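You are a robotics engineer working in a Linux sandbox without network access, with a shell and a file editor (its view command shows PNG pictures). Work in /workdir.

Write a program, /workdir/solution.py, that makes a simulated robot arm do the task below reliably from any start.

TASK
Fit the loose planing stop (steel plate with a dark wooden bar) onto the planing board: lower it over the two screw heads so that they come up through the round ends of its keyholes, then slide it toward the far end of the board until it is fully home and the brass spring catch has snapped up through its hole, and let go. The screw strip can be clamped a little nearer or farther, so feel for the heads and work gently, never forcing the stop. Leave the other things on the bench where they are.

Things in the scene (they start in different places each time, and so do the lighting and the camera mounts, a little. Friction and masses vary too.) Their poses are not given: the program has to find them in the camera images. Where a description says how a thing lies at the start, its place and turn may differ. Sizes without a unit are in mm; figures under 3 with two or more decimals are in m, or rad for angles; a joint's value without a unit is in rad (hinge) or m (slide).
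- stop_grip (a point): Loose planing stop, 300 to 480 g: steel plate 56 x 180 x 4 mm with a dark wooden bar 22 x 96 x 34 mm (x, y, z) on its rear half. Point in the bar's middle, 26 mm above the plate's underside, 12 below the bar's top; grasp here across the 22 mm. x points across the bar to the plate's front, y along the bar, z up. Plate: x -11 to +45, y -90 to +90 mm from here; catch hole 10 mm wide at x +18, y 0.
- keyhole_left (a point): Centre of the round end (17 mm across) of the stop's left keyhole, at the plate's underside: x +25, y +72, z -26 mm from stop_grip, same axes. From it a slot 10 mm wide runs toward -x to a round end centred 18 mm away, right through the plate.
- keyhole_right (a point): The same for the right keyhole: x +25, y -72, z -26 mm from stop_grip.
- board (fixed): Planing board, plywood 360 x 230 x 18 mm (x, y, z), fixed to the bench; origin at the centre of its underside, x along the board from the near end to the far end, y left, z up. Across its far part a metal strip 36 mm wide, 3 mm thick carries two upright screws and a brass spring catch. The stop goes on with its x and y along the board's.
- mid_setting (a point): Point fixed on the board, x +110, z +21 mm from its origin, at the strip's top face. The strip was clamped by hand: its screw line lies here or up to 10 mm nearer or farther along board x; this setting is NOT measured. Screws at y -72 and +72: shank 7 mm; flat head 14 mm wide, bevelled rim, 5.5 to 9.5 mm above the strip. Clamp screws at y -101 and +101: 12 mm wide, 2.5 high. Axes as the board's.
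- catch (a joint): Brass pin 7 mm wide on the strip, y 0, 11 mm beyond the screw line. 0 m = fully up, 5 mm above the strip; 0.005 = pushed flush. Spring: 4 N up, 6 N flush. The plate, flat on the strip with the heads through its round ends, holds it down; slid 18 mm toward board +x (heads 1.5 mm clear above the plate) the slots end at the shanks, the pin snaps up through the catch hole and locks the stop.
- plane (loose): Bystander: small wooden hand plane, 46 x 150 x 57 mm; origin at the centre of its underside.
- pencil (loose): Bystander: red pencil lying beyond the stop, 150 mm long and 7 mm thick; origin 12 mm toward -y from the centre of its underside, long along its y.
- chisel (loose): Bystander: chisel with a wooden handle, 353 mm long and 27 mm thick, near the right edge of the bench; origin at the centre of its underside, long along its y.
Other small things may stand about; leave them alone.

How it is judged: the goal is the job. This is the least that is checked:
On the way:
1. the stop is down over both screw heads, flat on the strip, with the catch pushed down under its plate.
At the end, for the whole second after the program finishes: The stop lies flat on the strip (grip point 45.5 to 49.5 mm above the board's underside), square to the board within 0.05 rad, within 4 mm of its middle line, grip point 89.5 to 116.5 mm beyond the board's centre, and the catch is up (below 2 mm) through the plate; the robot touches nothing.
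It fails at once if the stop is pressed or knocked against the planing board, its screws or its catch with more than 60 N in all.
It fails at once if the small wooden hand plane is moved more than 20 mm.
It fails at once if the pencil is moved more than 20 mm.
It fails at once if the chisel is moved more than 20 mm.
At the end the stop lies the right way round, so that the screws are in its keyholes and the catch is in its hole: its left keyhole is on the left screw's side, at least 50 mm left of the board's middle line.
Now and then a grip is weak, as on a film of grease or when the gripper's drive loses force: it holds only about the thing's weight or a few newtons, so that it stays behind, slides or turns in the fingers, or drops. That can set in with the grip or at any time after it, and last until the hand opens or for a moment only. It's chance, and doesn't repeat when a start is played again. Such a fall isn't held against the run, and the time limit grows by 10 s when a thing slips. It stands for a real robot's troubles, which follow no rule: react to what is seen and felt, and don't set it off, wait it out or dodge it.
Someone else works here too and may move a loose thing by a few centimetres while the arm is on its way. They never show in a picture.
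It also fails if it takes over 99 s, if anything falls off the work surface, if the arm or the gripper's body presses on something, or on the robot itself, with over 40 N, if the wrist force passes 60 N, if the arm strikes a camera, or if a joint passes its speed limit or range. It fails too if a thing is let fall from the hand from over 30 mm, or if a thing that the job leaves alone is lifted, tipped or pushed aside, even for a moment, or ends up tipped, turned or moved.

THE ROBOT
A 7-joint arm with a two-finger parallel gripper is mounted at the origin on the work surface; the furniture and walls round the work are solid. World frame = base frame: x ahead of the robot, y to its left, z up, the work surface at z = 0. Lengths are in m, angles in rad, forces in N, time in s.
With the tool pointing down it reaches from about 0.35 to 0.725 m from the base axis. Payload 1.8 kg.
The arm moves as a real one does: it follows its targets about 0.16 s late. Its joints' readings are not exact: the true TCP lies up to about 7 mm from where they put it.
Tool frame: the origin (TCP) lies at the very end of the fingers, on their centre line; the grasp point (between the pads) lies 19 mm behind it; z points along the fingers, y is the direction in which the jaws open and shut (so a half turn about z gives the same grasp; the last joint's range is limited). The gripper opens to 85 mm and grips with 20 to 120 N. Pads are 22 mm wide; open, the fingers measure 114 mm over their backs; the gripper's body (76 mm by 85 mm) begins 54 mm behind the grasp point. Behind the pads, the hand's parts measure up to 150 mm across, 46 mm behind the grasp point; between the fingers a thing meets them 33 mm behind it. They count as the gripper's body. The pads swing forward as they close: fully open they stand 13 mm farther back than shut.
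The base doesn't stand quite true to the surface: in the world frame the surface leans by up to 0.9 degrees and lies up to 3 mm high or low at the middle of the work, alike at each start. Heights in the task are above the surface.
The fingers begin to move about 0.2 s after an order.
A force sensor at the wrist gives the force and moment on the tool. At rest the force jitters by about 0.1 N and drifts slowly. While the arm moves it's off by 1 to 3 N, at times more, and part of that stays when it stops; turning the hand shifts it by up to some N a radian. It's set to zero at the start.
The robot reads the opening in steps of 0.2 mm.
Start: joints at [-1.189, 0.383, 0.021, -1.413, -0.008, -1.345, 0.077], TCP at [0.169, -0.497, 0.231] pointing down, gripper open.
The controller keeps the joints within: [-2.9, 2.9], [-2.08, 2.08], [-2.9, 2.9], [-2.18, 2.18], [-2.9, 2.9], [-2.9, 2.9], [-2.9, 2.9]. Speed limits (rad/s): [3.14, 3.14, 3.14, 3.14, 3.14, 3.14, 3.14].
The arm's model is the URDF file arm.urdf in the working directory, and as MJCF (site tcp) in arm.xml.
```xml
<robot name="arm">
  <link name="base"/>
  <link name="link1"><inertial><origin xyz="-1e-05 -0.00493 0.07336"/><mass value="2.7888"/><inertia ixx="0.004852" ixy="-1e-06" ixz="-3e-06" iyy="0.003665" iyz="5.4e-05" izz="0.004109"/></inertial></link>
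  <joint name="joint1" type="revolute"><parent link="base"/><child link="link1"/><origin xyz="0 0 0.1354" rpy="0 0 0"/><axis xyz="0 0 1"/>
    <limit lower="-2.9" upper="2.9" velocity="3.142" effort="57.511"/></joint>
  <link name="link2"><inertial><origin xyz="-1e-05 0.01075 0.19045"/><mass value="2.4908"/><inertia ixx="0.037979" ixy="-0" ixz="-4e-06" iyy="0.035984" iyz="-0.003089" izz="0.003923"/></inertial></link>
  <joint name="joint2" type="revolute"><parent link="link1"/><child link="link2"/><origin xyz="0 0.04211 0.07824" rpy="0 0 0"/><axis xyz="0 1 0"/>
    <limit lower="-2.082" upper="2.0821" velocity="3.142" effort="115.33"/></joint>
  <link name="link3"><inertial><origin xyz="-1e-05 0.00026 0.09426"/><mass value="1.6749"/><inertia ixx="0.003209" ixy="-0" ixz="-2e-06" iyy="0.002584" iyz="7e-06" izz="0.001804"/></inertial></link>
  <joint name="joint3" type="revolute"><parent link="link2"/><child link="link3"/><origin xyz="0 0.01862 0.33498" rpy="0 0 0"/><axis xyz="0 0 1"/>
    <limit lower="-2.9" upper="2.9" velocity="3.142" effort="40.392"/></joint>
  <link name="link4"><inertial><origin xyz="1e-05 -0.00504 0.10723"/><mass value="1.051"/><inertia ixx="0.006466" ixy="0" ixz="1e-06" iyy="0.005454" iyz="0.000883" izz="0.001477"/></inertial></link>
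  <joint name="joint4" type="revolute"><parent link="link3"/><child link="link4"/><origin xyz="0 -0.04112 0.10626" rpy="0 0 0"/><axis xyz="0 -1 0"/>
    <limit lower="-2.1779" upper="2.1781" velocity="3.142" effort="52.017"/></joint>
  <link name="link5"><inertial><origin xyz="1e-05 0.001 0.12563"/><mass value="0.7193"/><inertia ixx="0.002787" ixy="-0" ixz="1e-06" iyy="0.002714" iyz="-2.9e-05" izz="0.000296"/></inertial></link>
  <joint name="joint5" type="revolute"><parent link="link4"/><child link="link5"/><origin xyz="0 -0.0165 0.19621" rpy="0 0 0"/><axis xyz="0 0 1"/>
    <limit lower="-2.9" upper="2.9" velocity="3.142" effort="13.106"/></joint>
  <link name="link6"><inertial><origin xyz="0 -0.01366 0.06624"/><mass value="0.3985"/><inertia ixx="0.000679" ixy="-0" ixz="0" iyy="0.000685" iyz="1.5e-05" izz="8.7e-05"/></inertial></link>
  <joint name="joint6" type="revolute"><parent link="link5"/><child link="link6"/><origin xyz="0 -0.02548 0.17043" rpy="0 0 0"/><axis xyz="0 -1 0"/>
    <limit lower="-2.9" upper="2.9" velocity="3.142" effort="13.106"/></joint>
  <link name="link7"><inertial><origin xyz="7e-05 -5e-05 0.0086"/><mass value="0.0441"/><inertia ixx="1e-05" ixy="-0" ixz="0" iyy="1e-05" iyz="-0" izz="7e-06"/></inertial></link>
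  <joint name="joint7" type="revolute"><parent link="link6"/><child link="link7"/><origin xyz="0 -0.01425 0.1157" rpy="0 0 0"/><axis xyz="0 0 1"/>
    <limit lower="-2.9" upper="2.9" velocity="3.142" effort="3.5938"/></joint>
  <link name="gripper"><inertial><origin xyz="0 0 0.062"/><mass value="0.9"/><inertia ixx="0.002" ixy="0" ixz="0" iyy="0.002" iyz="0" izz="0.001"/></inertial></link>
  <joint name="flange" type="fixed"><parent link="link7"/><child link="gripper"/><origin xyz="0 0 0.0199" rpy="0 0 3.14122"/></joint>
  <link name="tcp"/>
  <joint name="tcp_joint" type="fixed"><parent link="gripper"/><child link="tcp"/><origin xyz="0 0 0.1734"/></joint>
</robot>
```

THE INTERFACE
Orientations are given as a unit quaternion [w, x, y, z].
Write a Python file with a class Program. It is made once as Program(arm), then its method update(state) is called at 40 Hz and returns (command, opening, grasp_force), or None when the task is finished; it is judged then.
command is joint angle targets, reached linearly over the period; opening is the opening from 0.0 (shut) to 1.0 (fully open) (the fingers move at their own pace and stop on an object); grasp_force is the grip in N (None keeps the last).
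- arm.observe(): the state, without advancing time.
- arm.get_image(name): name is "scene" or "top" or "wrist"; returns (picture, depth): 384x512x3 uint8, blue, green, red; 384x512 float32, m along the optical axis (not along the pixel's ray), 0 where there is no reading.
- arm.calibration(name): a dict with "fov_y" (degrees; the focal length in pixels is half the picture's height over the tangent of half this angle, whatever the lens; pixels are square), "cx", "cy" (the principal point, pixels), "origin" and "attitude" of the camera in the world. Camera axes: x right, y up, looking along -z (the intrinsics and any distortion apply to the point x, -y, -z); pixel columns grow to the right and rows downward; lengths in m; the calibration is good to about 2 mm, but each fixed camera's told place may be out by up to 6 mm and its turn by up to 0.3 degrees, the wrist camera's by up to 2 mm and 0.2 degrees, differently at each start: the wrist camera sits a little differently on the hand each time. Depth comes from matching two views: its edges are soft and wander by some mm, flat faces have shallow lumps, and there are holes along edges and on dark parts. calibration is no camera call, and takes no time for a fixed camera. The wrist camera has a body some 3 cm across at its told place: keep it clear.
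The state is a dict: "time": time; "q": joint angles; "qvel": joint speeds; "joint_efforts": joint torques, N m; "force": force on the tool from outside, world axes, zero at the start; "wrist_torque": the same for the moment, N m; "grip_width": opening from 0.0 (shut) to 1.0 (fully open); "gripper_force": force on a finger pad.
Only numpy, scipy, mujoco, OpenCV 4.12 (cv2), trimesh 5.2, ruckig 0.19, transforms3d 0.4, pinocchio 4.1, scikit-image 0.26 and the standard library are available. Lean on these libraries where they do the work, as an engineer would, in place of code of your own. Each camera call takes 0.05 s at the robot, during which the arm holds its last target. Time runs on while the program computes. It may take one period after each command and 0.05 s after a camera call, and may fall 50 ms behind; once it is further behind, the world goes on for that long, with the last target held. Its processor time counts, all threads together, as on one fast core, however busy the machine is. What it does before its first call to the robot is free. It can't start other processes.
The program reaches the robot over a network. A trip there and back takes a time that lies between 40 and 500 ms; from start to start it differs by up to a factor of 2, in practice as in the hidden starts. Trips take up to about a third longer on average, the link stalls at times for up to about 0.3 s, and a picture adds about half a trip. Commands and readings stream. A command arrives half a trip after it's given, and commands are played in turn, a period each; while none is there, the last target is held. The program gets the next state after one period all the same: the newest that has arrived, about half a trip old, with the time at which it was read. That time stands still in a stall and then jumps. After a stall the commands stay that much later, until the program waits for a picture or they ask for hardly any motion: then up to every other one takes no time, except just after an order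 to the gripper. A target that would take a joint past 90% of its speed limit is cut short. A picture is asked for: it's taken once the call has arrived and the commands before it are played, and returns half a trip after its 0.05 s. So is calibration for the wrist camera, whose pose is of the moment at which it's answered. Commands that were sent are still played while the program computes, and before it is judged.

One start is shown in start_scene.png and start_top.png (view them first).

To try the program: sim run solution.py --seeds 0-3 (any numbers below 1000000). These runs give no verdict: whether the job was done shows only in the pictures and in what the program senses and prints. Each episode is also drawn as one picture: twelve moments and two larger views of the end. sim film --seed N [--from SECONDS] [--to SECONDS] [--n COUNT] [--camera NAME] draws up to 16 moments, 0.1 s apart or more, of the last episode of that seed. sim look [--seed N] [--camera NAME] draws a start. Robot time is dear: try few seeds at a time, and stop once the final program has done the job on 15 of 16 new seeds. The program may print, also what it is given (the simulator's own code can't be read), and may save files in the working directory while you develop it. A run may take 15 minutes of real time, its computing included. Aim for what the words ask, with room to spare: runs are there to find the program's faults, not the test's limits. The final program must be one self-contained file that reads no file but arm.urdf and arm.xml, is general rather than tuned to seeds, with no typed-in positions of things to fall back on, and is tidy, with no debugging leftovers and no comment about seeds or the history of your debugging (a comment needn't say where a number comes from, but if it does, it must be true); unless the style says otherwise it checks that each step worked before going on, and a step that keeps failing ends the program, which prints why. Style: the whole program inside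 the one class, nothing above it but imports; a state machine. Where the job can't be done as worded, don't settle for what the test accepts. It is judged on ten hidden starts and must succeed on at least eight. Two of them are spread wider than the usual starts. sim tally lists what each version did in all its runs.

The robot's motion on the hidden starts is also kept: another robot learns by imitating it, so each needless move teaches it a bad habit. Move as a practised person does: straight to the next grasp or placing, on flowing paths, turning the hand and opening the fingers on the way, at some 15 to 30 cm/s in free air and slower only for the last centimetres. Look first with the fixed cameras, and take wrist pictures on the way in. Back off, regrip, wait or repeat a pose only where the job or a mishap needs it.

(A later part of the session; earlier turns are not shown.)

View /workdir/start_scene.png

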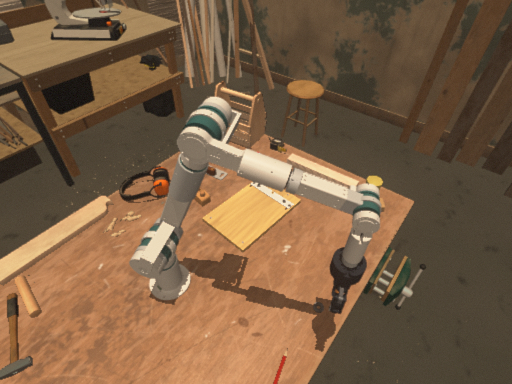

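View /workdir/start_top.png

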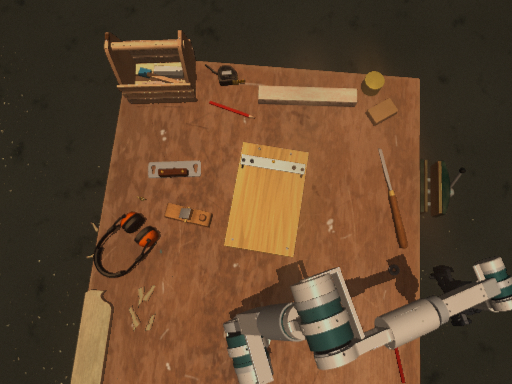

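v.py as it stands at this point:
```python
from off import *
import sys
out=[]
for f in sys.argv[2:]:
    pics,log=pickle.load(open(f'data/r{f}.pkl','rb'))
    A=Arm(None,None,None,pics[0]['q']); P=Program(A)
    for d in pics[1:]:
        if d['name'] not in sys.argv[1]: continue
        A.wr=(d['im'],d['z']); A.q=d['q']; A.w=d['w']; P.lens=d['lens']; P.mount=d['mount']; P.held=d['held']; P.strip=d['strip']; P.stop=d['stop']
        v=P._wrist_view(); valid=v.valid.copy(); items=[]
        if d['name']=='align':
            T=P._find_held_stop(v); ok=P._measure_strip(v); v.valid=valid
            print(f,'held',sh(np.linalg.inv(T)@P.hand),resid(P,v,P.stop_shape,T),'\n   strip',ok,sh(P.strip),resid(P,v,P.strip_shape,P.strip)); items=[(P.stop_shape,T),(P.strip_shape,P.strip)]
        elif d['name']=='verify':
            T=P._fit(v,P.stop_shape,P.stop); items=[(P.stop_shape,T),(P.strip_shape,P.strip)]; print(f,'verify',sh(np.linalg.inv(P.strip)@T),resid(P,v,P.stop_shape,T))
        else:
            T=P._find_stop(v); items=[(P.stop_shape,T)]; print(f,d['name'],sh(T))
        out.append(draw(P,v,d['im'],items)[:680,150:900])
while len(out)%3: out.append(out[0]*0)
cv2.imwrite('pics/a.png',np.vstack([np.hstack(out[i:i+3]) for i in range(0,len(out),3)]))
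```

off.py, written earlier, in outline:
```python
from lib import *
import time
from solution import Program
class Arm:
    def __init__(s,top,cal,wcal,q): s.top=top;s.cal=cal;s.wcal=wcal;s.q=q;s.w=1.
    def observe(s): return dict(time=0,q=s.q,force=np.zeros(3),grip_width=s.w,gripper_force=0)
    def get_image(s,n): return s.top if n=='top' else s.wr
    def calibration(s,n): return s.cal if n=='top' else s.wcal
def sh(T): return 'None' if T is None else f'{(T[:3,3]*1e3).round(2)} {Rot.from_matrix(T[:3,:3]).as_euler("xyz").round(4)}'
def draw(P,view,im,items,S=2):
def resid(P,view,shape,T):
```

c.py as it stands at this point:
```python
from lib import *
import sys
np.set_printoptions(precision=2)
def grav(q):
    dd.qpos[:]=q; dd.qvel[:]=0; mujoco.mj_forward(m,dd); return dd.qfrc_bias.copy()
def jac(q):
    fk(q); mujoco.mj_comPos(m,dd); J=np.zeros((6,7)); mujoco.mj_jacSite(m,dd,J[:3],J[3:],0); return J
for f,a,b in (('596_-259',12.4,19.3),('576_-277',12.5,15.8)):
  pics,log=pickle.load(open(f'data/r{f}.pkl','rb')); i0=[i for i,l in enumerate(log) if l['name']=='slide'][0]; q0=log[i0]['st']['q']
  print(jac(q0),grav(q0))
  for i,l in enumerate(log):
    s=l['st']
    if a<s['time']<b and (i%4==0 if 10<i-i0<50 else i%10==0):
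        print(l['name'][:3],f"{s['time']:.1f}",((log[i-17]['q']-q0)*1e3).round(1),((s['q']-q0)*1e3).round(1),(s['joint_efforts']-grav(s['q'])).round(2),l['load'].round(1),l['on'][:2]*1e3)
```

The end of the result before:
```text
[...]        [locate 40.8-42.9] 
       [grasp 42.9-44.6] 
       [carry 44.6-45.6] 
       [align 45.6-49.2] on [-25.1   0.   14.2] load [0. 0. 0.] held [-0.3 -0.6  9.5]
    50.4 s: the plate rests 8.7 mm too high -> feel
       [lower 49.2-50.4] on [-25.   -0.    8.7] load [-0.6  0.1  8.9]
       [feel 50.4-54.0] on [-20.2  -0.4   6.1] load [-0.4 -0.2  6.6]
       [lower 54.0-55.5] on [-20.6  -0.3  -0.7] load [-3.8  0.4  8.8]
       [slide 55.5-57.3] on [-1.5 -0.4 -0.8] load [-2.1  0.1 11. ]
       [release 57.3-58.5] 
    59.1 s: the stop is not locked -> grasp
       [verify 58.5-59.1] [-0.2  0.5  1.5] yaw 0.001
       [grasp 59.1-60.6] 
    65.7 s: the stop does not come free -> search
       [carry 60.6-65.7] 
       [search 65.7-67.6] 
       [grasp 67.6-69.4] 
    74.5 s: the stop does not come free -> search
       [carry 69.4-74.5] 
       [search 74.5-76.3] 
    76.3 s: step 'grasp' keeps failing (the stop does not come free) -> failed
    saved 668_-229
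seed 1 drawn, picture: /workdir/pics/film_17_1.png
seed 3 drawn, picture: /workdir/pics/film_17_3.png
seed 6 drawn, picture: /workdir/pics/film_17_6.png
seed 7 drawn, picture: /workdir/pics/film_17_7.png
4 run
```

```bash
cd /workdir; python v.py align,verify 668_-229 2>&1 | tail -20; cat > c.py <<'E'
from off import *
np.set_printoptions(precision=2)
pics,log=pickle.load(open(f'data/r668_-229.pkl','rb'))
for i,l in enumerate(log):
    s=l['st']
    if i%20==0 and 6<s['time']<76: print(l['name'][:5],f"{s['time']:.1f}",l['q'],(l['target'][:3,3]*1e3).round(0),((fk(l['q'])[0]-l['target'][:3,3])*1e3).round(1),(l['cmd']*1e3).round(1),(l['on']*1e3).round(1),l['load'].round(1),round(s['grip_width']*85))
E
python c.py
```

View /workdir/pics/film_17_7.png

```text
668_-229 held [ 0.1  -0.44  9.47] [ 3.1409 -0.0009  1.5763] +x 0.02(49) -x 0.09(15) +y 0.05(21) rms 0.20 n 129 
   strip True [ 668.24 -229.3    26.04] [ 0.0073 -0.0078  2.9643] +x -0.39(72) -x -0.41(65) +y -0.40(17) rms 0.07 n 154
668_-229 held [ 0.41 -0.57  9.57] [-3.1387 -0.0005  1.5764] +x -0.14(50) -x -0.06(15) +y -0.00(21) rms 0.26 n 130 
   strip False [ 668.24 -229.3    26.04] [ 0.0073 -0.0078  2.9643] +x -0.22(62) -x -0.74(62) +y 0.69(17) rms 0.46 n 141
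668_-229 held [ 0.31 -0.45  9.62] [-3.1401  0.0007  1.5797] +x -0.01(50) -x 0.08(15) +y -0.01(21) rms 0.21 n 130 
   strip False [ 668.24 -229.3    26.04] [ 0.0073 -0.0078  2.9643] +x -0.22(72) -x -0.55(68) +y 0.37(17) rms 0.28 n 157
668_-229 held [-0.32 -0.62  9.46] [-3.1405  0.0015  1.5726] -x 0.28(15) +y 0.03(21) rms 0.16 n 80 
   strip True [ 668.56 -229.63   25.99] [ 0.0075 -0.008   2.9633] +x -0.14(61) +y -0.18(17) rms 0.05 n 78
668_-229 verify [-0.24  0.51  1.49] [0.0002 0.0784 0.0006] +x -0.34(83) -x -0.27(2) +y -0.33(9) -y -0.35(8) rms 0.38 n 151
carry 6.3 [ 0.78  0.57 -0.24 -1.79  0.18 -0.81 -1.15] [411. 240.  28.] [-0. -0. -0.] [ 337.5 -411.9   -2. ] [ 337.5 -412.1  -14.7] [ 0.5 -0.5  2.9] 21
carry 6.8 [ 0.63  0.51 -0.25 -1.7   0.15 -0.96 -1.03] [454. 181.  84.] [-0. -0. -0.] [ 285.4 -360.4   53.6] [ 335.  -408.6   22. ] [ 0.9  0.2 -3.9] 21
carry 7.3 [ 0.4   0.57 -0.25 -1.57  0.16 -1.02 -0.46] [521.  86.  92.] [-0. -0. -0.] [ 202.8 -278.8   62.2] [ 261.4 -337.    59. ] [-0.7 -0.7 -2.9] 21
carry 7.8 [ 0.19  0.69 -0.25 -1.36  0.18 -1.12  0.39] [588.  -9.  94.] [-0.  0. -0.] [ 119.9 -196.8   64.5] [ 178.7 -255.7   64.8] [-1.  -2.  -4.8] 21
carry 8.3 [ 0.01  0.85 -0.25 -1.05  0.2  -1.26  1.14] [ 655. -105.   94.] [-0.  0. -0.] [  37.1 -114.8   64.2] [  95.5 -174.3   66. ] [-2.3 -1.4 -4.3] 21
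carry 8.8 [-0.16  1.1  -0.25 -0.55  0.22 -1.5   1.46] [ 723. -200.   90.] [-0.  0. -0.] [-45.7 -32.8  60.3] [ 10.5 -92.6  64.9] [-2.4 -0.1 -3.3] 21
carry 9.3 [-0.28  1.43 -0.25  0.09  0.25 -1.8   1.49] [ 755. -245.   66.] [-2.7  0.  -3.1] [-85.    6.   36.4] [-71.8 -11.7  57.8] [-3.5 -0.4 -4.5] 21
align 9.8 [-0.28  1.43 -0.25  0.09  0.25 -1.8   1.49] [ 755. -245.   66.] [-0.7  0.1 -0.3] [-85.   6.  36.] [-85.2   3.   36.5] [-2.7 -0.7 -4.2] 21
align 10.6 [-0.23  1.22 -0.25 -0.36  0.23 -1.57  1.43] [ 735. -241.   66.] [-0.  0. -0.] [-67.9   0.4  31. ] [-86.9   2.2  28. ] [0.1 0.8 1.3] 21
align 11.1 [-0.19  1.07 -0.25 -0.73  0.21 -1.36  1.38] [ 693. -233.   50.] [ 0. -0. -0.] [-25.    0.   14.2] [-48.4  -0.9  28.3] [-0.1 -0.5 -0.5] 21
align 11.4 [-0.19  1.07 -0.25 -0.73  0.21 -1.36  1.38] [ 693. -233.   49.] [ 0.  0. -0.] [-25.   -0.   13.5] [-27.   -5.1  16.2] [ 0.6  0.3 -0.4] 21
lower 12.1 [-0.19  1.07 -0.25 -0.73  0.21 -1.36  1.38] [ 693. -233.   48.] [ 0. -0.  0.] [-25.   -0.   12.4] [-24.9   1.4  15.3] [-0.1  0.2 -0.1] 21
lower 12.6 [-0.19  1.08 -0.25 -0.74  0.21 -1.36  1.38] [ 693. -233.   46.] [ 0. -0.  0.] [-25.  -0.  11.] [-25.5   0.2  14.2] [-0.   0.5  0.1] 21
lower 13.1 [-0.19  1.08 -0.25 -0.74  0.22 -1.35  1.38] [ 693. -233.   42.] [-0.  0. -0.] [-25.   -0.    7.2] [-25.    0.    9.8] [0.  0.5 0.2] 21
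feel 13.6 [-0.19  1.08 -0.25 -0.75  0.22 -1.34  1.38] [ 692. -233.   41.] [-0.  0. -0.] [-24.1   0.3   6.1] [-25.1   0.1   9.1] [-0.1  0.4  9. ] 21
feel 14.1 [-0.19  1.08 -0.25 -0.73  0.22 -1.35  1.38] [ 695. -233.   42.] [-0.  0. -0.] [-26.7  -0.    6.9] [-25.    0.1   8.9] [-0.3  0.5 12.7] 21
feel 14.6 [-0.19  1.07 -0.25 -0.75  0.22 -1.34  1.38] [ 692. -231.   42.] [ 0. -0.  0.] [-23.8  -1.5   6.8] [-25.1   0.1   8.8] [ 0.7  0.6 12.7] 21
feel 15.1 [-0.19  1.08 -0.25 -0.75  0.22 -1.34  1.38] [ 691. -235.   42.] [-0.  0. -0.] [-23.5   1.9   6.8] [-25.    0.2   8.8] [-1.9  0.7 15.9] 21
feel 15.6 [-0.19  1.09 -0.25 -0.73  0.22 -1.35  1.38] [ 695. -235.   42.] [-0.  0. -0.] [-27.1   1.9   6.9] [-25.    0.1   9. ] [-1.4  0.9 12.8] 21
feel 16.1 [-0.19  1.09 -0.25 -0.73  0.22 -1.35  1.39] [ 696. -232.   42.] [ 0. -0.  0.] [-27.4  -1.8   6.7] [-25.3   0.2   8.7] [ 2.4  0.2 13.3] 21
feel 16.6 [-0.19  1.07 -0.25 -0.75  0.22 -1.34  1.39] [ 692. -230.   42.] [-0.  0.  0.] [-23.8  -2.9   6.6] [-25.4   0.3   8.6] [ 2.4 -0.2 15.3] 21
feel 17.1 [-0.19  1.07 -0.25 -0.76  0.22 -1.34  1.38] [ 690. -233.   42.] [-0.  0. -0.] [-21.6   0.1   6.8] [-25.2   0.3   8.9] [-1.9  0.5 16.1] 21
feel 17.6 [-0.19  1.08 -0.25 -0.75  0.22 -1.34  1.38] [ 691. -236.   42.] [-0.  0. -0.] [-23.4   3.4   6.9] [-25.1   0.3   8.9] [-1.8  0.6 15.8] 21
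feel 18.1 [-0.2   1.09 -0.25 -0.72  0.22 -1.36  1.38] [ 695. -237.   42.] [-0.  0. -0.] [-27.2   3.4   6.8] [-24.8   0.3   8.8] [-1.1 -0.3 11.4] 21
feel 18.6 [-0.19  1.09 -0.25 -0.72  0.22 -1.36  1.39] [ 697. -234.   42.] [-0.  0. -0.] [-29.2   0.1   6.5] [-25.3   0.6   8.5] [ 2.9 -0.3 13.1] 21
back_ 19.1 [-0.19  1.09 -0.25 -0.71  0.22 -1.37  1.39] [ 697. -234.   47.] [-0.  0. -0.] [-29.2  -0.1  11.7] [-25.9   0.8   8.5] [ 2.4  0.6 11. ] 21
back_ 19.6 [-0.19  1.09 -0.25 -0.71  0.22 -1.37  1.39] [ 697. -234.   49.] [-0.  0. -0.] [-29.2  -0.1  13.5] [-29.3  -1.6  12.2] [-0.3 -0.1 -0.2] 21
back_ 20.1 [-0.23  1.19 -0.25 -0.41  0.22 -1.56  1.42] [ 727. -242.   75.] [-0.  0. -0.] [-59.4   3.3  40.2] [-29.2  -0.2  23.3] [ 0.4  0.1 -0.4] 21
align 20.6 [-0.29  1.45 -0.25  0.14  0.25 -1.85  1.49] [ 751. -249.   71.] [-8.8 -1.1 -8.7] [-85.   6.  36.] [-79.2   1.2  42.9] [-1.1  0.6  1.8] 21
align 21.1 [-0.29  1.45 -0.25  0.14  0.25 -1.85  1.49] [ 751. -249.   71.] [-8.8 -1.1 -8.7] [-85.   6.  36.] [-77.6   5.8  30.3] [-0.2  0.3  0.1] 21
align 21.6 [-0.29  1.45 -0.25  0.14  0.25 -1.85  1.49] [ 751. -249.   71.] [-8.8 -1.1 -8.7] [-85.   6.  36.] [-76.1  10.9  27.5] [-0.   0.4 -0.3] 21
align 22.1 [-0.29  1.45 -0.25  0.14  0.25 -1.85  1.49] [ 751. -249.   71.] [-8.8 -1.1 -8.7] [-85.   6.  36.] [-75.9  12.3  27.4] [-0.3  0.6 -0. ] 21
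back_ 22.9 [-0.29  1.45 -0.25  0.14  0.25 -1.85  1.49] [ 751. -249.   71.] [-8.7 -1.  -8.8] [-85.3   6.1  36. ] [-82.6  10.   35. ] [ 0.   0.2 -0. ] 21
align 23.4 [-0.27  1.38 -0.25  0.02  0.24 -1.77  1.47] [ 751. -249.   71.] [2.3 0.3 4.2] [-85.   6.  36.] [-87.4   4.6  49.8] [-0.1  0.3  1. ] 21
align 23.9 [-0.27  1.38 -0.25  0.02  0.24 -1.77  1.47] [ 751. -249.   71.] [2.3 0.3 4.2] [-85.   6.  36.] [-88.    6.9  40.8] [-0.1  0.8 -0.2] 21
align 24.4 [-0.27  1.38 -0.25  0.02  0.24 -1.77  1.47] [ 751. -249.   71.] [2.3 0.3 4.2] [-85.   6.  36.] [-87.7   5.5  40.8] [0.1 0.6 0.1] 21
align 24.9 [-0.27  1.38 -0.25  0.02  0.24 -1.77  1.47] [ 751. -249.   71.] [2.3 0.3 4.2] [-85.   6.  36.] [-87.5   5.4  40.6] [-0.1  0.6  0.2] 21
back_ 25.7 [-0.27  1.38 -0.25  0.02  0.24 -1.77  1.47] [ 751. -249.   75.] [2.  0.7 3. ] [-84.9   5.9  40.1] [-84.7   4.7  41.4] [-0.4  0.5  0.9] 21
back_ 26.2 [-0.28  1.41 -0.25  0.04  0.25 -1.8   1.48] [ 751. -249.   77.] [ -9.9  -1.7 -15.7] [-84.9   5.9  42.3] [-86.1   7.2  40.5] [ 0.5  0.  -1.3] 21
back_ 26.7 [-0.29  1.41 -0.25  0.04  0.25 -1.8   1.48] [ 751. -249.   78.] [-10.5  -2.9 -17.1] [-84.9   5.9  42.8] [-84.3   5.5  37.6] [-0.3  0.6  0.8] 21
back_ 27.2 [-0.29  1.41 -0.25  0.04  0.25 -1.8   1.48] [ 751. -249.   78.] [-10.5  -2.9 -17.1] [-84.9   5.9  42.8] [-82.7  10.3  37.4] [-0.2  1.  -0. ] 21
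back_ 27.7 [-0.29  1.41 -0.25  0.04  0.25 -1.8   1.48] [ 751. -249.   78.] [-10.5  -2.9 -17.1] [-84.9   5.9  42.8] [-83.    7.8  37.5] [-0.2  0.6 -0.1] 21
back_ 28.2 [-0.29  1.41 -0.25  0.04  0.25 -1.8   1.48] [ 751. -249.   78.] [-10.5  -2.9 -17.1] [-84.9   5.9  42.8] [-82.9   8.1  36.8] [0.1 0.9 0.1] 21
back_ 28.7 [-0.29  1.41 -0.25  0.04  0.25 -1.8   1.48] [ 751. -249.   78.] [-10.5  -2.9 -17.1] [-84.9   5.9  42.8] [-82.9   8.1  36.7] [-0.   0.6  0. ] 21
back_ 29.2 [-0.29  1.41 -0.25  0.04  0.25 -1.8   1.48] [ 751. -249.   78.] [-10.5  -2.9 -17.1] [-84.9   5.9  42.8] [-83.    8.3  36.9] [-0.1  0.5 -0.1] 21
back_ 29.7 [-0.29  1.41 -0.25  0.04  0.25 -1.8   1.48] [ 751. -249.   78.] [-10.5  -2.9 -17.1] [-84.9   5.9  42.8] [-83.    8.4  36.9] [0.1 0.5 0.1] 21
back_ 30.2 [-0.29  1.41 -0.25  0.04  0.25 -1.8   1.48] [ 751. -249.   78.] [-10.5  -2.9 -17.1] [-84.9   5.9  42.8] [-83.    8.4  36.9] [-0.   0.5  0.1] 21
searc 30.7 [-0.28  1.41 -0.25  0.06  0.24 -1.8   1.48] [ 749. -251.   73.] [-0.  0. -0.] [-83.2   8.1  37.6] [-83.    8.4  36.9] [0.1 0.3 0.1] 21
searc 31.2 [-0.23  1.29 -0.25 -0.07  0.22 -1.7   1.41] [ 749. -251.   95.] [20.7 22.9 22.3] [-82.8   8.5  60.3] [-83.5   6.9  40.1] [-0.1  0.7  4.1] 60
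searc 31.7 [-0.33  1.34 -0.25 -0.03  0.3  -1.84  1.52] [ 749. -252.  130.] [-29.7 -15.6 -35.9] [-82.8   9.3  94.9] [-82.2  10.6  68.1] [-0.5  0.2  3.8] 60
searc 32.2 [-0.33  1.34 -0.25 -0.03  0.3  -1.84  1.52] [ 749. -252.  130.] [-29.7 -15.6 -35.9] [-82.8   9.3  94.9] [-55.2  36.5  60.3] [0.6 1.5 3.3] 60
searc 32.7 [-0.33  1.34 -0.25 -0.03  0.3  -1.84  1.52] [ 749. -252.  130.] [-29.7 -15.6 -35.9] [-82.8   9.3  94.9] [-55.7  30.9  58.7] [0.2 1.3 4.2] 60
searc 33.2 [-0.33  1.34 -0.25 -0.03  0.3  -1.84  1.52] [ 749. -252.  130.] [-29.7 -15.6 -35.9] [-82.8   9.3  94.9] [-55.8  30.2  58.7] [-0.1  0.8  3.9] 60
grasp 34.0 [-0.25  1.22 -0.25 -0.15  0.21 -1.72  1.43] [ 756. -254.  119.] [-8.3  5.8 29.7] [-90.1   9.6  84. ] [-58.1  32.1  60.8] [ 1.7  1.3 -1.3] 60
grasp 34.5 [-0.25  1.22 -0.25 -0.15  0.21 -1.72  1.43] [ 746. -252.   60.] [ 1.4  4.5 88.8] [-79.3   9.7  24.9] [-73.7  18.5  97.7] [ 0.2  0.2 -0.4] 60
grasp 35.0 [-0.31  1.34 -0.25 -0.15  0.27 -1.81  1.55] [ 740. -252.   29.] [-42.8  -8.4  26.9] [-73.2   9.7  -6.2] [-86.4  -1.1 128.8] [0.8 0.5 0.8] 60
grasp 35.5 [-0.31  1.34 -0.25 -0.15  0.27 -1.81  1.55] [ 740. -252.   29.] [-42.8  -8.4  26.9] [-73.2   9.7  -6.2] [-35.1  22.4  23.9] [ 0.4 -0.1 -0.6] 36
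grasp 36.0 [-0.31  1.34 -0.25 -0.15  0.27 -1.81  1.55] [ 740. -252.   29.] [-42.8  -8.4  26.9] [-73.2   9.7  -6.2] [-32.7  26.7  20.5] [ 0.7  0.2 -0.2] 0
grasp 36.5 [-0.31  1.34 -0.25 -0.15  0.27 -1.81  1.55] [ 740. -252.   29.] [-42.8  -8.4  26.9] [-73.2   9.7  -6.2] [-32.7  25.6  20.2] [0.5 0.4 0.3] 0
searc 37.0 [-0.31  1.34 -0.25 -0.15  0.27 -1.81  1.55] [ 740. -252.   29.] [-42.8  -8.4  26.8] [-73.2   9.7  -6.1] [-32.7  25.1  20.2] [0.4 0.3 0.3] 0
searc 37.5 [-0.37  1.46 -0.25 -0.03  0.26 -1.93  1.62] [ 740. -252.   95.] [-82.7 -39.2 -83.2] [-73.7  10.2  59.4] [-41.   12.1  31.3] [-0.2 -1.1 -1.3] 22
searc 38.0 [-0.3   1.38 -0.25  0.13  0.26 -1.92  1.53] [ 738. -251.  130.] [ -9.9  -0.4 -13.3] [-72.6  10.5  94.8] [-51.3  19.1  54.7] [0.9 2.1 0.5] 60
searc 38.5 [-0.3   1.38 -0.25  0.13  0.26 -1.92  1.53] [ 738. -251.  130.] [ -9.9  -0.4 -13.3] [-72.6  10.5  94.8] [-62.6  14.3  82.4] [0.7 0.9 0.3] 60
searc 39.0 [-0.3   1.38 -0.25  0.13  0.26 -1.92  1.53] [ 738. -251.  130.] [ -9.9  -0.4 -13.3] [-72.6  10.5  94.8] [-62.4  14.   81.3] [ 0.5 -0.1  0.1] 60
searc 39.5 [-0.3   1.38 -0.25  0.13  0.26 -1.92  1.53] [ 738. -251.  130.] [ -9.9  -0.4 -13.3] [-72.6  10.5  94.8] [-62.2  15.   81.3] [0.4 0.3 0.4] 60
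appro 40.3 [-0.28  1.32 -0.25  0.07  0.24 -1.86  1.46] [ 735. -268.  120.] [ 6.1 16.7 24.3] [-72.5  27.4  84.3] [-66.5   9.8  85.8] [1.1 1.6 0.4] 60
locat 40.8 [-0.33  1.35 -0.25  0.12  0.23 -1.85  1.42] [ 729. -304.   97.] [10.2 18.1 45.3] [-72.3  63.7  61.7] [-67.   61.5  93.4] [0.6 1.6 0. ] 60
locat 41.3 [-0.33  1.35 -0.25  0.12  0.23 -1.85  1.42] [ 729. -304.   97.] [10.2 18.1 45.3] [-72.3  63.7  61.7] [-80.5  37.2 105.1] [ 0.1 -0.2  1.8] 60
locat 41.8 [-0.33  1.35 -0.25  0.12  0.23 -1.85  1.42] [ 729. -304.   97.] [10.2 18.1 45.3] [-72.3  63.7  61.7] [-79.8  42.5 107.2] [0.3 0.1 0.1] 60
locat 42.3 [-0.33  1.35 -0.25  0.12  0.23 -1.85  1.42] [ 729. -304.   97.] [10.2 18.1 45.3] [-72.3  63.7  61.7] [-78.9  46.9 107.1] [0.6 0.6 0.4] 60
grasp 43.2 [-0.36  1.41 -0.25  0.11  0.25 -1.84  1.42] [ 730. -303.   85.] [-2.5  0.6  3.9] [-73.1  62.6  49.8] [-77.3  44.4 105.5] [-0.9  0.2  0.8] 60
grasp 43.7 [-0.32  1.34 -0.25 -0.21  0.24 -1.61  1.37] [ 729. -303.   33.] [-0.  0. -0.] [-73.2  62.4  -2.3] [-74.4  63.3  44.6] [-0.1  1.9 -0.6] 60
grasp 44.2 [-0.32  1.34 -0.25 -0.21  0.24 -1.61  1.37] [ 729. -303.   32.] [ 0. -0.  0.] [-73.2  62.4  -3.4] [-72.7  63.6  -1.6] [-0.4  0.3 -0.6] 60
carry 44.7 [-0.32  1.34 -0.25 -0.21  0.24 -1.61  1.37] [ 729. -303.   32.] [-0.  0. -0.] [-72.9  61.9  -2.7] [-73.5  62.   -2.6] [ 0.1 -0.1  0.5] 21
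carry 45.2 [-0.3   1.38 -0.25  0.05  0.24 -1.78  1.42] [ 741. -275.   77.] [11.1  8.4 15.6] [-79.   32.8  41.9] [-71.4  60.1  -0.7] [-0.   0.1 -4.6] 21
align 45.6 [-0.29  1.42 -0.25  0.04  0.25 -1.81  1.49] [ 751. -250.   70.] [-13.1  -1.2 -15.6] [-85.   6.  36.] [-81.   12.2  41.4] [-0.8  1.  -3.8] 21
align 46.2 [-0.29  1.42 -0.25  0.04  0.25 -1.81  1.49] [ 751. -250.   70.] [-13.1  -1.2 -15.6] [-85.   6.  36.] [-72.   10.7  20.6] [-0.4  0.3 -3.2] 21
align 46.7 [-0.29  1.42 -0.25  0.04  0.25 -1.81  1.49] [ 751. -250.   70.] [-13.1  -1.2 -15.6] [-85.   6.  36.] [-72.1   8.8  20.3] [-0.6  0.  -3.8] 21
align 47.2 [-0.29  1.42 -0.25  0.04  0.25 -1.81  1.49] [ 751. -250.   70.] [-13.1  -1.2 -15.6] [-85.   6.  36.] [-71.8  10.8  20.2] [ 0.2  0.2 -3.5] 21
align 48.0 [-0.33  1.59 -0.25  0.48  0.27 -2.03  1.54] [ 732. -244.   70.] [-0.  0. -0.] [-64.7   4.3  35.5] [-75.4  10.1  23.8] [ 0.7  1.  -1.6] 21
align 48.5 [-0.37  1.77 -0.25  0.85  0.3  -2.21  1.61] [ 694. -233.   49.] [-0.  0. -0.] [-25.    0.   14.3] [-43.7   3.8  37.1] [ 1.4  0.2 -0. ] 21
align 49.0 [-0.37  1.77 -0.25  0.85  0.3  -2.21  1.61] [ 694. -233.   49.] [ 0. -0.  0.] [-25.    0.   13.5] [-25.9  -0.2  17.6] [ 0.   0.4 -0.2] 21
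lower 49.5 [-0.37  1.77 -0.25  0.86  0.3  -2.21  1.61] [ 694. -233.   46.] [ 0. -0.  0.] [-25.    0.   10.7] [-25.    0.1  13.6] [-0.3  0.1  0.5] 21
lower 50.0 [-0.37  1.78 -0.25  0.86  0.3  -2.2   1.61] [ 694. -233.   42.] [-0.  0. -0.] [-25.    0.    6.9] [-24.9  -0.2   9.8] [-0.2  0.2  0.5] 21
feel 50.5 [-0.37  1.78 -0.25  0.87  0.3  -2.21  1.61] [ 693. -234.   41.] [-0.  0. -0.] [-24.    0.4   6. ] [-25.   -0.    8.7] [-0.8  0.2  9.5] 21
feel 51.0 [-0.37  1.78 -0.25  0.85  0.3  -2.2   1.61] [ 695. -233.   42.] [-0.  0. -0.] [-26.6  -0.3   6.7] [-25.   -0.    8.7] [-0.7  0.2 10.4] 21
feel 51.5 [-0.37  1.78 -0.25  0.87  0.3  -2.21  1.61] [ 693. -232.   42.] [ 0. -0.  0.] [-23.6  -1.5   6.4] [-25.1   0.    8.4] [ 0.8  0.1 15.6] 21
feel 52.0 [-0.37  1.78 -0.25  0.87  0.3  -2.21  1.61] [ 692. -235.   42.] [-0.  0. -0.] [-23.6   2.    6.8] [-25.   -0.    8.9] [-1.3 -0.1  9.4] 21
feel 52.5 [-0.37  1.77 -0.25  0.85  0.29 -2.19  1.6 ] [ 696. -235.   42.] [-0.  0. -0.] [-27.2   1.6   6.4] [-24.6  -0.    8.4] [-1.6  0.2 17.9] 21
feel 53.0 [-0.37  1.78 -0.25  0.85  0.29 -2.2   1.61] [ 696. -232.   41.] [ 0. -0.  0.] [-27.2  -2.1   6.1] [-24.7   0.    8. ] [ 1.5 -0.8 19. ] 21
feel 53.5 [-0.37  1.78 -0.25  0.87  0.3  -2.21  1.61] [ 693. -230.   41.] [ 0. -0.  0.] [-23.6  -3.    6.3] [-24.7  -0.    8.3] [-0.  -0.3 13.7] 21
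feel 54.0 [-0.37  1.79 -0.25  0.88  0.3  -2.22  1.61] [ 690. -233.   42.] [-0.  0. -0.] [-21.5   0.2   6.5] [-23.7  -0.2   8.3] [-2.5  0.3 12.5] 21
lower 54.5 [-0.37  1.8  -0.25  0.9   0.3  -2.22  1.61] [ 689. -232.   36.] [-0.  0. -0.] [-20.2  -0.4   0.8] [-20.6  -0.3   3.6] [ 0.  -0.1  0.3] 21
lower 55.0 [-0.37  1.81 -0.25  0.9   0.3  -2.21  1.61] [ 689. -232.   34.] [ 0. -0. -0.] [-20.2  -0.4  -1.6] [-20.7  -0.3   1. ] [-2.6  0.6  4.6] 21
lower 55.5 [-0.37  1.81 -0.25  0.9   0.3  -2.21  1.61] [ 689. -232.   33.] [ 0. -0. -0.] [-20.2  -0.4  -2.6] [-20.6  -0.3  -0.7] [-3.8  0.5  8.4] 21
slide 56.0 [-0.38  1.82 -0.25  0.94  0.3  -2.24  1.62] [ 682. -231.   33.] [-0.  0. -0.] [-13.2  -0.1  -2.7] [-16.4  -0.8  -0.7] [-2.8  0.  11.4] 21
slide 56.5 [-0.39  1.84 -0.25  0.98  0.31 -2.26  1.63] [ 675. -231.   33.] [-0.  0. -0.] [-6.2  0.6 -2.7] [-10.1  -1.   -0.8] [-2.3  0.  10.8] 21
slide 57.0 [-0.39  1.85 -0.25  1.01  0.31 -2.27  1.63] [ 671. -231.   33.] [ 0. -0.  0.] [-2.1  1.2 -2.7] [-3.4 -0.7 -0.8] [-2.3 -0.  10.8] 21
relea 57.5 [-0.39  1.85 -0.25  1.01  0.31 -2.28  1.64] [ 671. -229.   35.] [-0.  0. -0.] [-1.4 -0.3 -0.9] [-0.3 -0.2 -0.8] [-2.6 -0.3 10.6] 21
relea 58.0 [-0.39  1.82 -0.25  0.99  0.31 -2.29  1.64] [ 671. -229.   51.] [-0.  0. -0.] [-1.3 -0.3 15.7] [ 0.3  1.1 -3.6] [-0.5  0.3  4.1] 60
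relea 58.5 [-0.38  1.72 -0.25  0.93  0.33 -2.32  1.64] [ 671. -229.  100.] [-0.  0. -0.] [-1.   0.1 64.2] [-1.6  0.2 39.9] [-0.6 -0.1  4.1] 60
grasp 59.3 [-0.39  1.74 -0.25  0.96  0.33 -2.33  1.65] [ 665. -229.   96.] [-0.  0. -0.] [ 4.   0.9 60. ] [-0.9  0.1 64. ] [ 0.1 -0.  -0.1] 60
grasp 59.8 [-0.41  1.89 -0.25  1.14  0.32 -2.28  1.65] [ 668. -230.   40.] [-0.  0. -0.] [0.3 1.1 4.7] [ 4.5 -1.1 43.5] [0.3 0.2 0.3] 60
grasp 60.3 [-0.41  1.89 -0.25  1.14  0.32 -2.28  1.65] [ 668. -230.   36.] [-0.  0.  0.] [0.1 1.1 1. ] [0.5 0.8 2.6] [-0.1 -0.1 -0.2] 60
carry 60.8 [-0.41  1.89 -0.25  1.14  0.32 -2.28  1.65] [ 668. -230.   39.] [-0.  0. -0.] [-0.2  0.5  3.6] [-0.6  0.5  2. ] [-0.6  0.   1. ] 21
carry 61.3 [-0.4   1.89 -0.25  1.14  0.32 -2.28  1.65] [ 668. -230.   41.] [0. 0. 0.] [-0.2  0.5  5.5] [-0.4  0.4  2.1] [-3.1  1.2 -9.7] 21
carry 61.8 [-0.4   1.89 -0.25  1.13  0.32 -2.28  1.65] [ 668. -230.   41.] [0. 0. 0.] [-0.2  0.5  5.7] [-0.3  0.3  2.2] [ -6.1   2.3 -16. ] 21
carry 62.3 [-0.4   1.89 -0.25  1.13  0.32 -2.28  1.65] [ 668. -230.   41.] [ 0. -0.  0.] [-0.2  0.5  5.7] [-0.3  0.3  2.2] [ -6.2   2.2 -16.1] 21
carry 62.8 [-0.4   1.89 -0.25  1.13  0.32 -2.28  1.65] [ 668. -230.   41.] [0. 0. 0.] [-0.2  0.5  5.7] [-0.3  0.4  2.2] [ -6.2   2.3 -16.1] 21
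carry 63.3 [-0.4   1.89 -0.25  1.13  0.32 -2.28  1.65] [ 668. -230.   41.] [-0. -0.  0.] [-0.2  0.5  5.7] [-0.3  0.3  2.2] [ -6.3   2.4 -16.1] 21
carry 63.8 [-0.4   1.89 -0.25  1.13  0.32 -2.28  1.65] [ 668. -230.   41.] [0. 0. 0.] [-0.2  0.5  5.7] [-0.3  0.3  2.2] [ -6.3   2.2 -16. ] 21
carry 64.3 [-0.4   1.89 -0.25  1.13  0.32 -2.28  1.65] [ 668. -230.   41.] [0. 0. 0.] [-0.2  0.5  5.7] [-0.3  0.4  2.2] [ -6.3   2.2 -16. ] 21
carry 64.8 [-0.4   1.89 -0.25  1.13  0.32 -2.28  1.65] [ 668. -230.   41.] [0. 0. 0.] [-0.2  0.5  5.7] [-0.3  0.4  2.2] [ -6.2   2.2 -16. ] 21
carry 65.3 [-0.4   1.89 -0.25  1.13  0.32 -2.28  1.65] [ 668. -230.   41.] [-0.  0.  0.] [-0.2  0.5  5.7] [-0.3  0.4  2.2] [ -6.3   2.3 -16. ] 21
searc 65.8 [-0.4   1.89 -0.25  1.13  0.32 -2.28  1.65] [ 668. -230.   40.] [-0.  0. -0.] [-0.3  0.5  4.6] [-0.3  0.4  2.2] [ -6.3   2.4 -16.1] 21
searc 66.3 [-0.4   1.88 -0.25  1.12  0.32 -2.28  1.65] [ 668. -230.   42.] [-0.  0. -0.] [-0.3  0.4  7.5] [ 0.2 -1.2  4.9] [ 0.2  0.5 -0.4] 54
searc 66.8 [-0.39  1.68 -0.25  0.91  0.35 -2.33  1.64] [ 669. -230.  123.] [-0.  0. -0.] [ 0.6  1.  87.6] [ 0.2  1.9 28.9] [-0.   0.3 -0.9] 60
grasp 67.3 [-0.38  1.67 -0.25  0.89  0.35 -2.33  1.64] [ 669. -230.  130.] [ 0. -0.  0.] [ 0.4  1.  95. ] [ 0.5  1.2 94.5] [0. 0. 0.] 60
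grasp 68.1 [-0.4   1.77 -0.25  1.03  0.34 -2.33  1.65] [ 665. -229.   91.] [-0.  0. -0.] [ 4.2  0.2 55.9] [ 3.2 -1.  94.7] [0.1 0.2 0.8] 60
grasp 68.6 [-0.4   1.89 -0.25  1.13  0.32 -2.28  1.65] [ 668. -230.   38.] [-0.  0. -0.] [0.  0.2 2.9] [ 2.9  0.1 37.6] [ 0.3  0.3 -0.4] 60
grasp 69.1 [-0.4   1.89 -0.25  1.13  0.32 -2.28  1.65] [ 668. -230.   37.] [-0.  0.  0.] [-0.1  0.2  1.5] [-0.   0.2  2.3] [-0.   0.1 -0.5] 60
carry 69.6 [-0.4   1.89 -0.25  1.13  0.32 -2.28  1.65] [ 668. -230.   39.] [-0.  0. -0.] [-0.1  0.2  4.3] [-0.5  0.2  1.9] [-0.6  0.   0.3] 21
carry 70.1 [-0.4   1.88 -0.25  1.13  0.32 -2.28  1.65] [ 668. -230.   41.] [-0.  0.  0.] [-0.1  0.2  5.6] [-0.3  0.1  2.2] [ -4.7   1.7 -12.4] 21
carry 70.6 [-0.4   1.88 -0.25  1.13  0.32 -2.28  1.65] [ 668. -230.   41.] [-0.  0. -0.] [-0.1  0.2  5.7] [-0.3  0.1  2.2] [ -6.    2.3 -15.8] 21
carry 71.1 [-0.4   1.88 -0.25  1.13  0.32 -2.28  1.65] [ 668. -230.   41.] [-0.  0. -0.] [-0.1  0.2  5.7] [-0.3  0.1  2.2] [ -6.    2.2 -15.8] 21
carry 71.6 [-0.4   1.88 -0.25  1.13  0.32 -2.28  1.65] [ 668. -230.   41.] [-0. -0. -0.] [-0.1  0.2  5.7] [-0.3  0.1  2.2] [ -5.9   2.2 -15.8] 21
carry 72.1 [-0.4   1.88 -0.25  1.13  0.32 -2.28  1.65] [ 668. -230.   41.] [ 0. -0.  0.] [-0.1  0.2  5.7] [-0.3  0.1  2.2] [ -5.9   2.2 -15.8] 21
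carry 72.6 [-0.4   1.88 -0.25  1.13  0.32 -2.28  1.65] [ 668. -230.   41.] [ 0. -0.  0.] [-0.1  0.2  5.7] [-0.3  0.1  2.2] [ -5.9   2.3 -15.9] 21
carry 73.1 [-0.4   1.88 -0.25  1.13  0.32 -2.28  1.65] [ 668. -230.   41.] [0. 0. 0.] [-0.1  0.2  5.7] [-0.3  0.1  2.2] [ -5.8   2.2 -15.9] 21
carry 73.6 [-0.4   1.88 -0.25  1.13  0.32 -2.28  1.65] [ 668. -230.   41.] [-0.  0.  0.] [-0.1  0.2  5.7] [-0.3  0.1  2.2] [ -5.8   2.1 -15.8] 21
carry 74.1 [-0.4   1.88 -0.25  1.13  0.32 -2.28  1.65] [ 668. -230.   41.] [0. 0. 0.] [-0.1  0.2  5.7] [-0.3  0.1  2.2] [ -5.8   2.1 -15.9] 21
searc 74.6 [-0.4   1.88 -0.25  1.12  0.32 -2.28  1.65] [ 668. -230.   38.] [-0.  0. -0.] [-0.2  0.1  3.4] [-0.3  0.1  2.2] [ -5.9   2.1 -15.9] 21
searc 75.1 [-0.4   1.87 -0.25  1.11  0.33 -2.29  1.66] [ 668. -230.   47.] [-0.  0. -0.] [-0.2  0.1 12.3] [ 0.1 -1.5  4.5] [ 0.   0.1 -0.2] 59
searc 75.6 [-0.38  1.68 -0.25  0.9   0.35 -2.33  1.64] [ 669. -230.  126.] [-0.  0. -0.] [ 0.6  0.7 91.5] [ 0.3  2.5 36.4] [ 0.5  0.4 -0.4] 60
```

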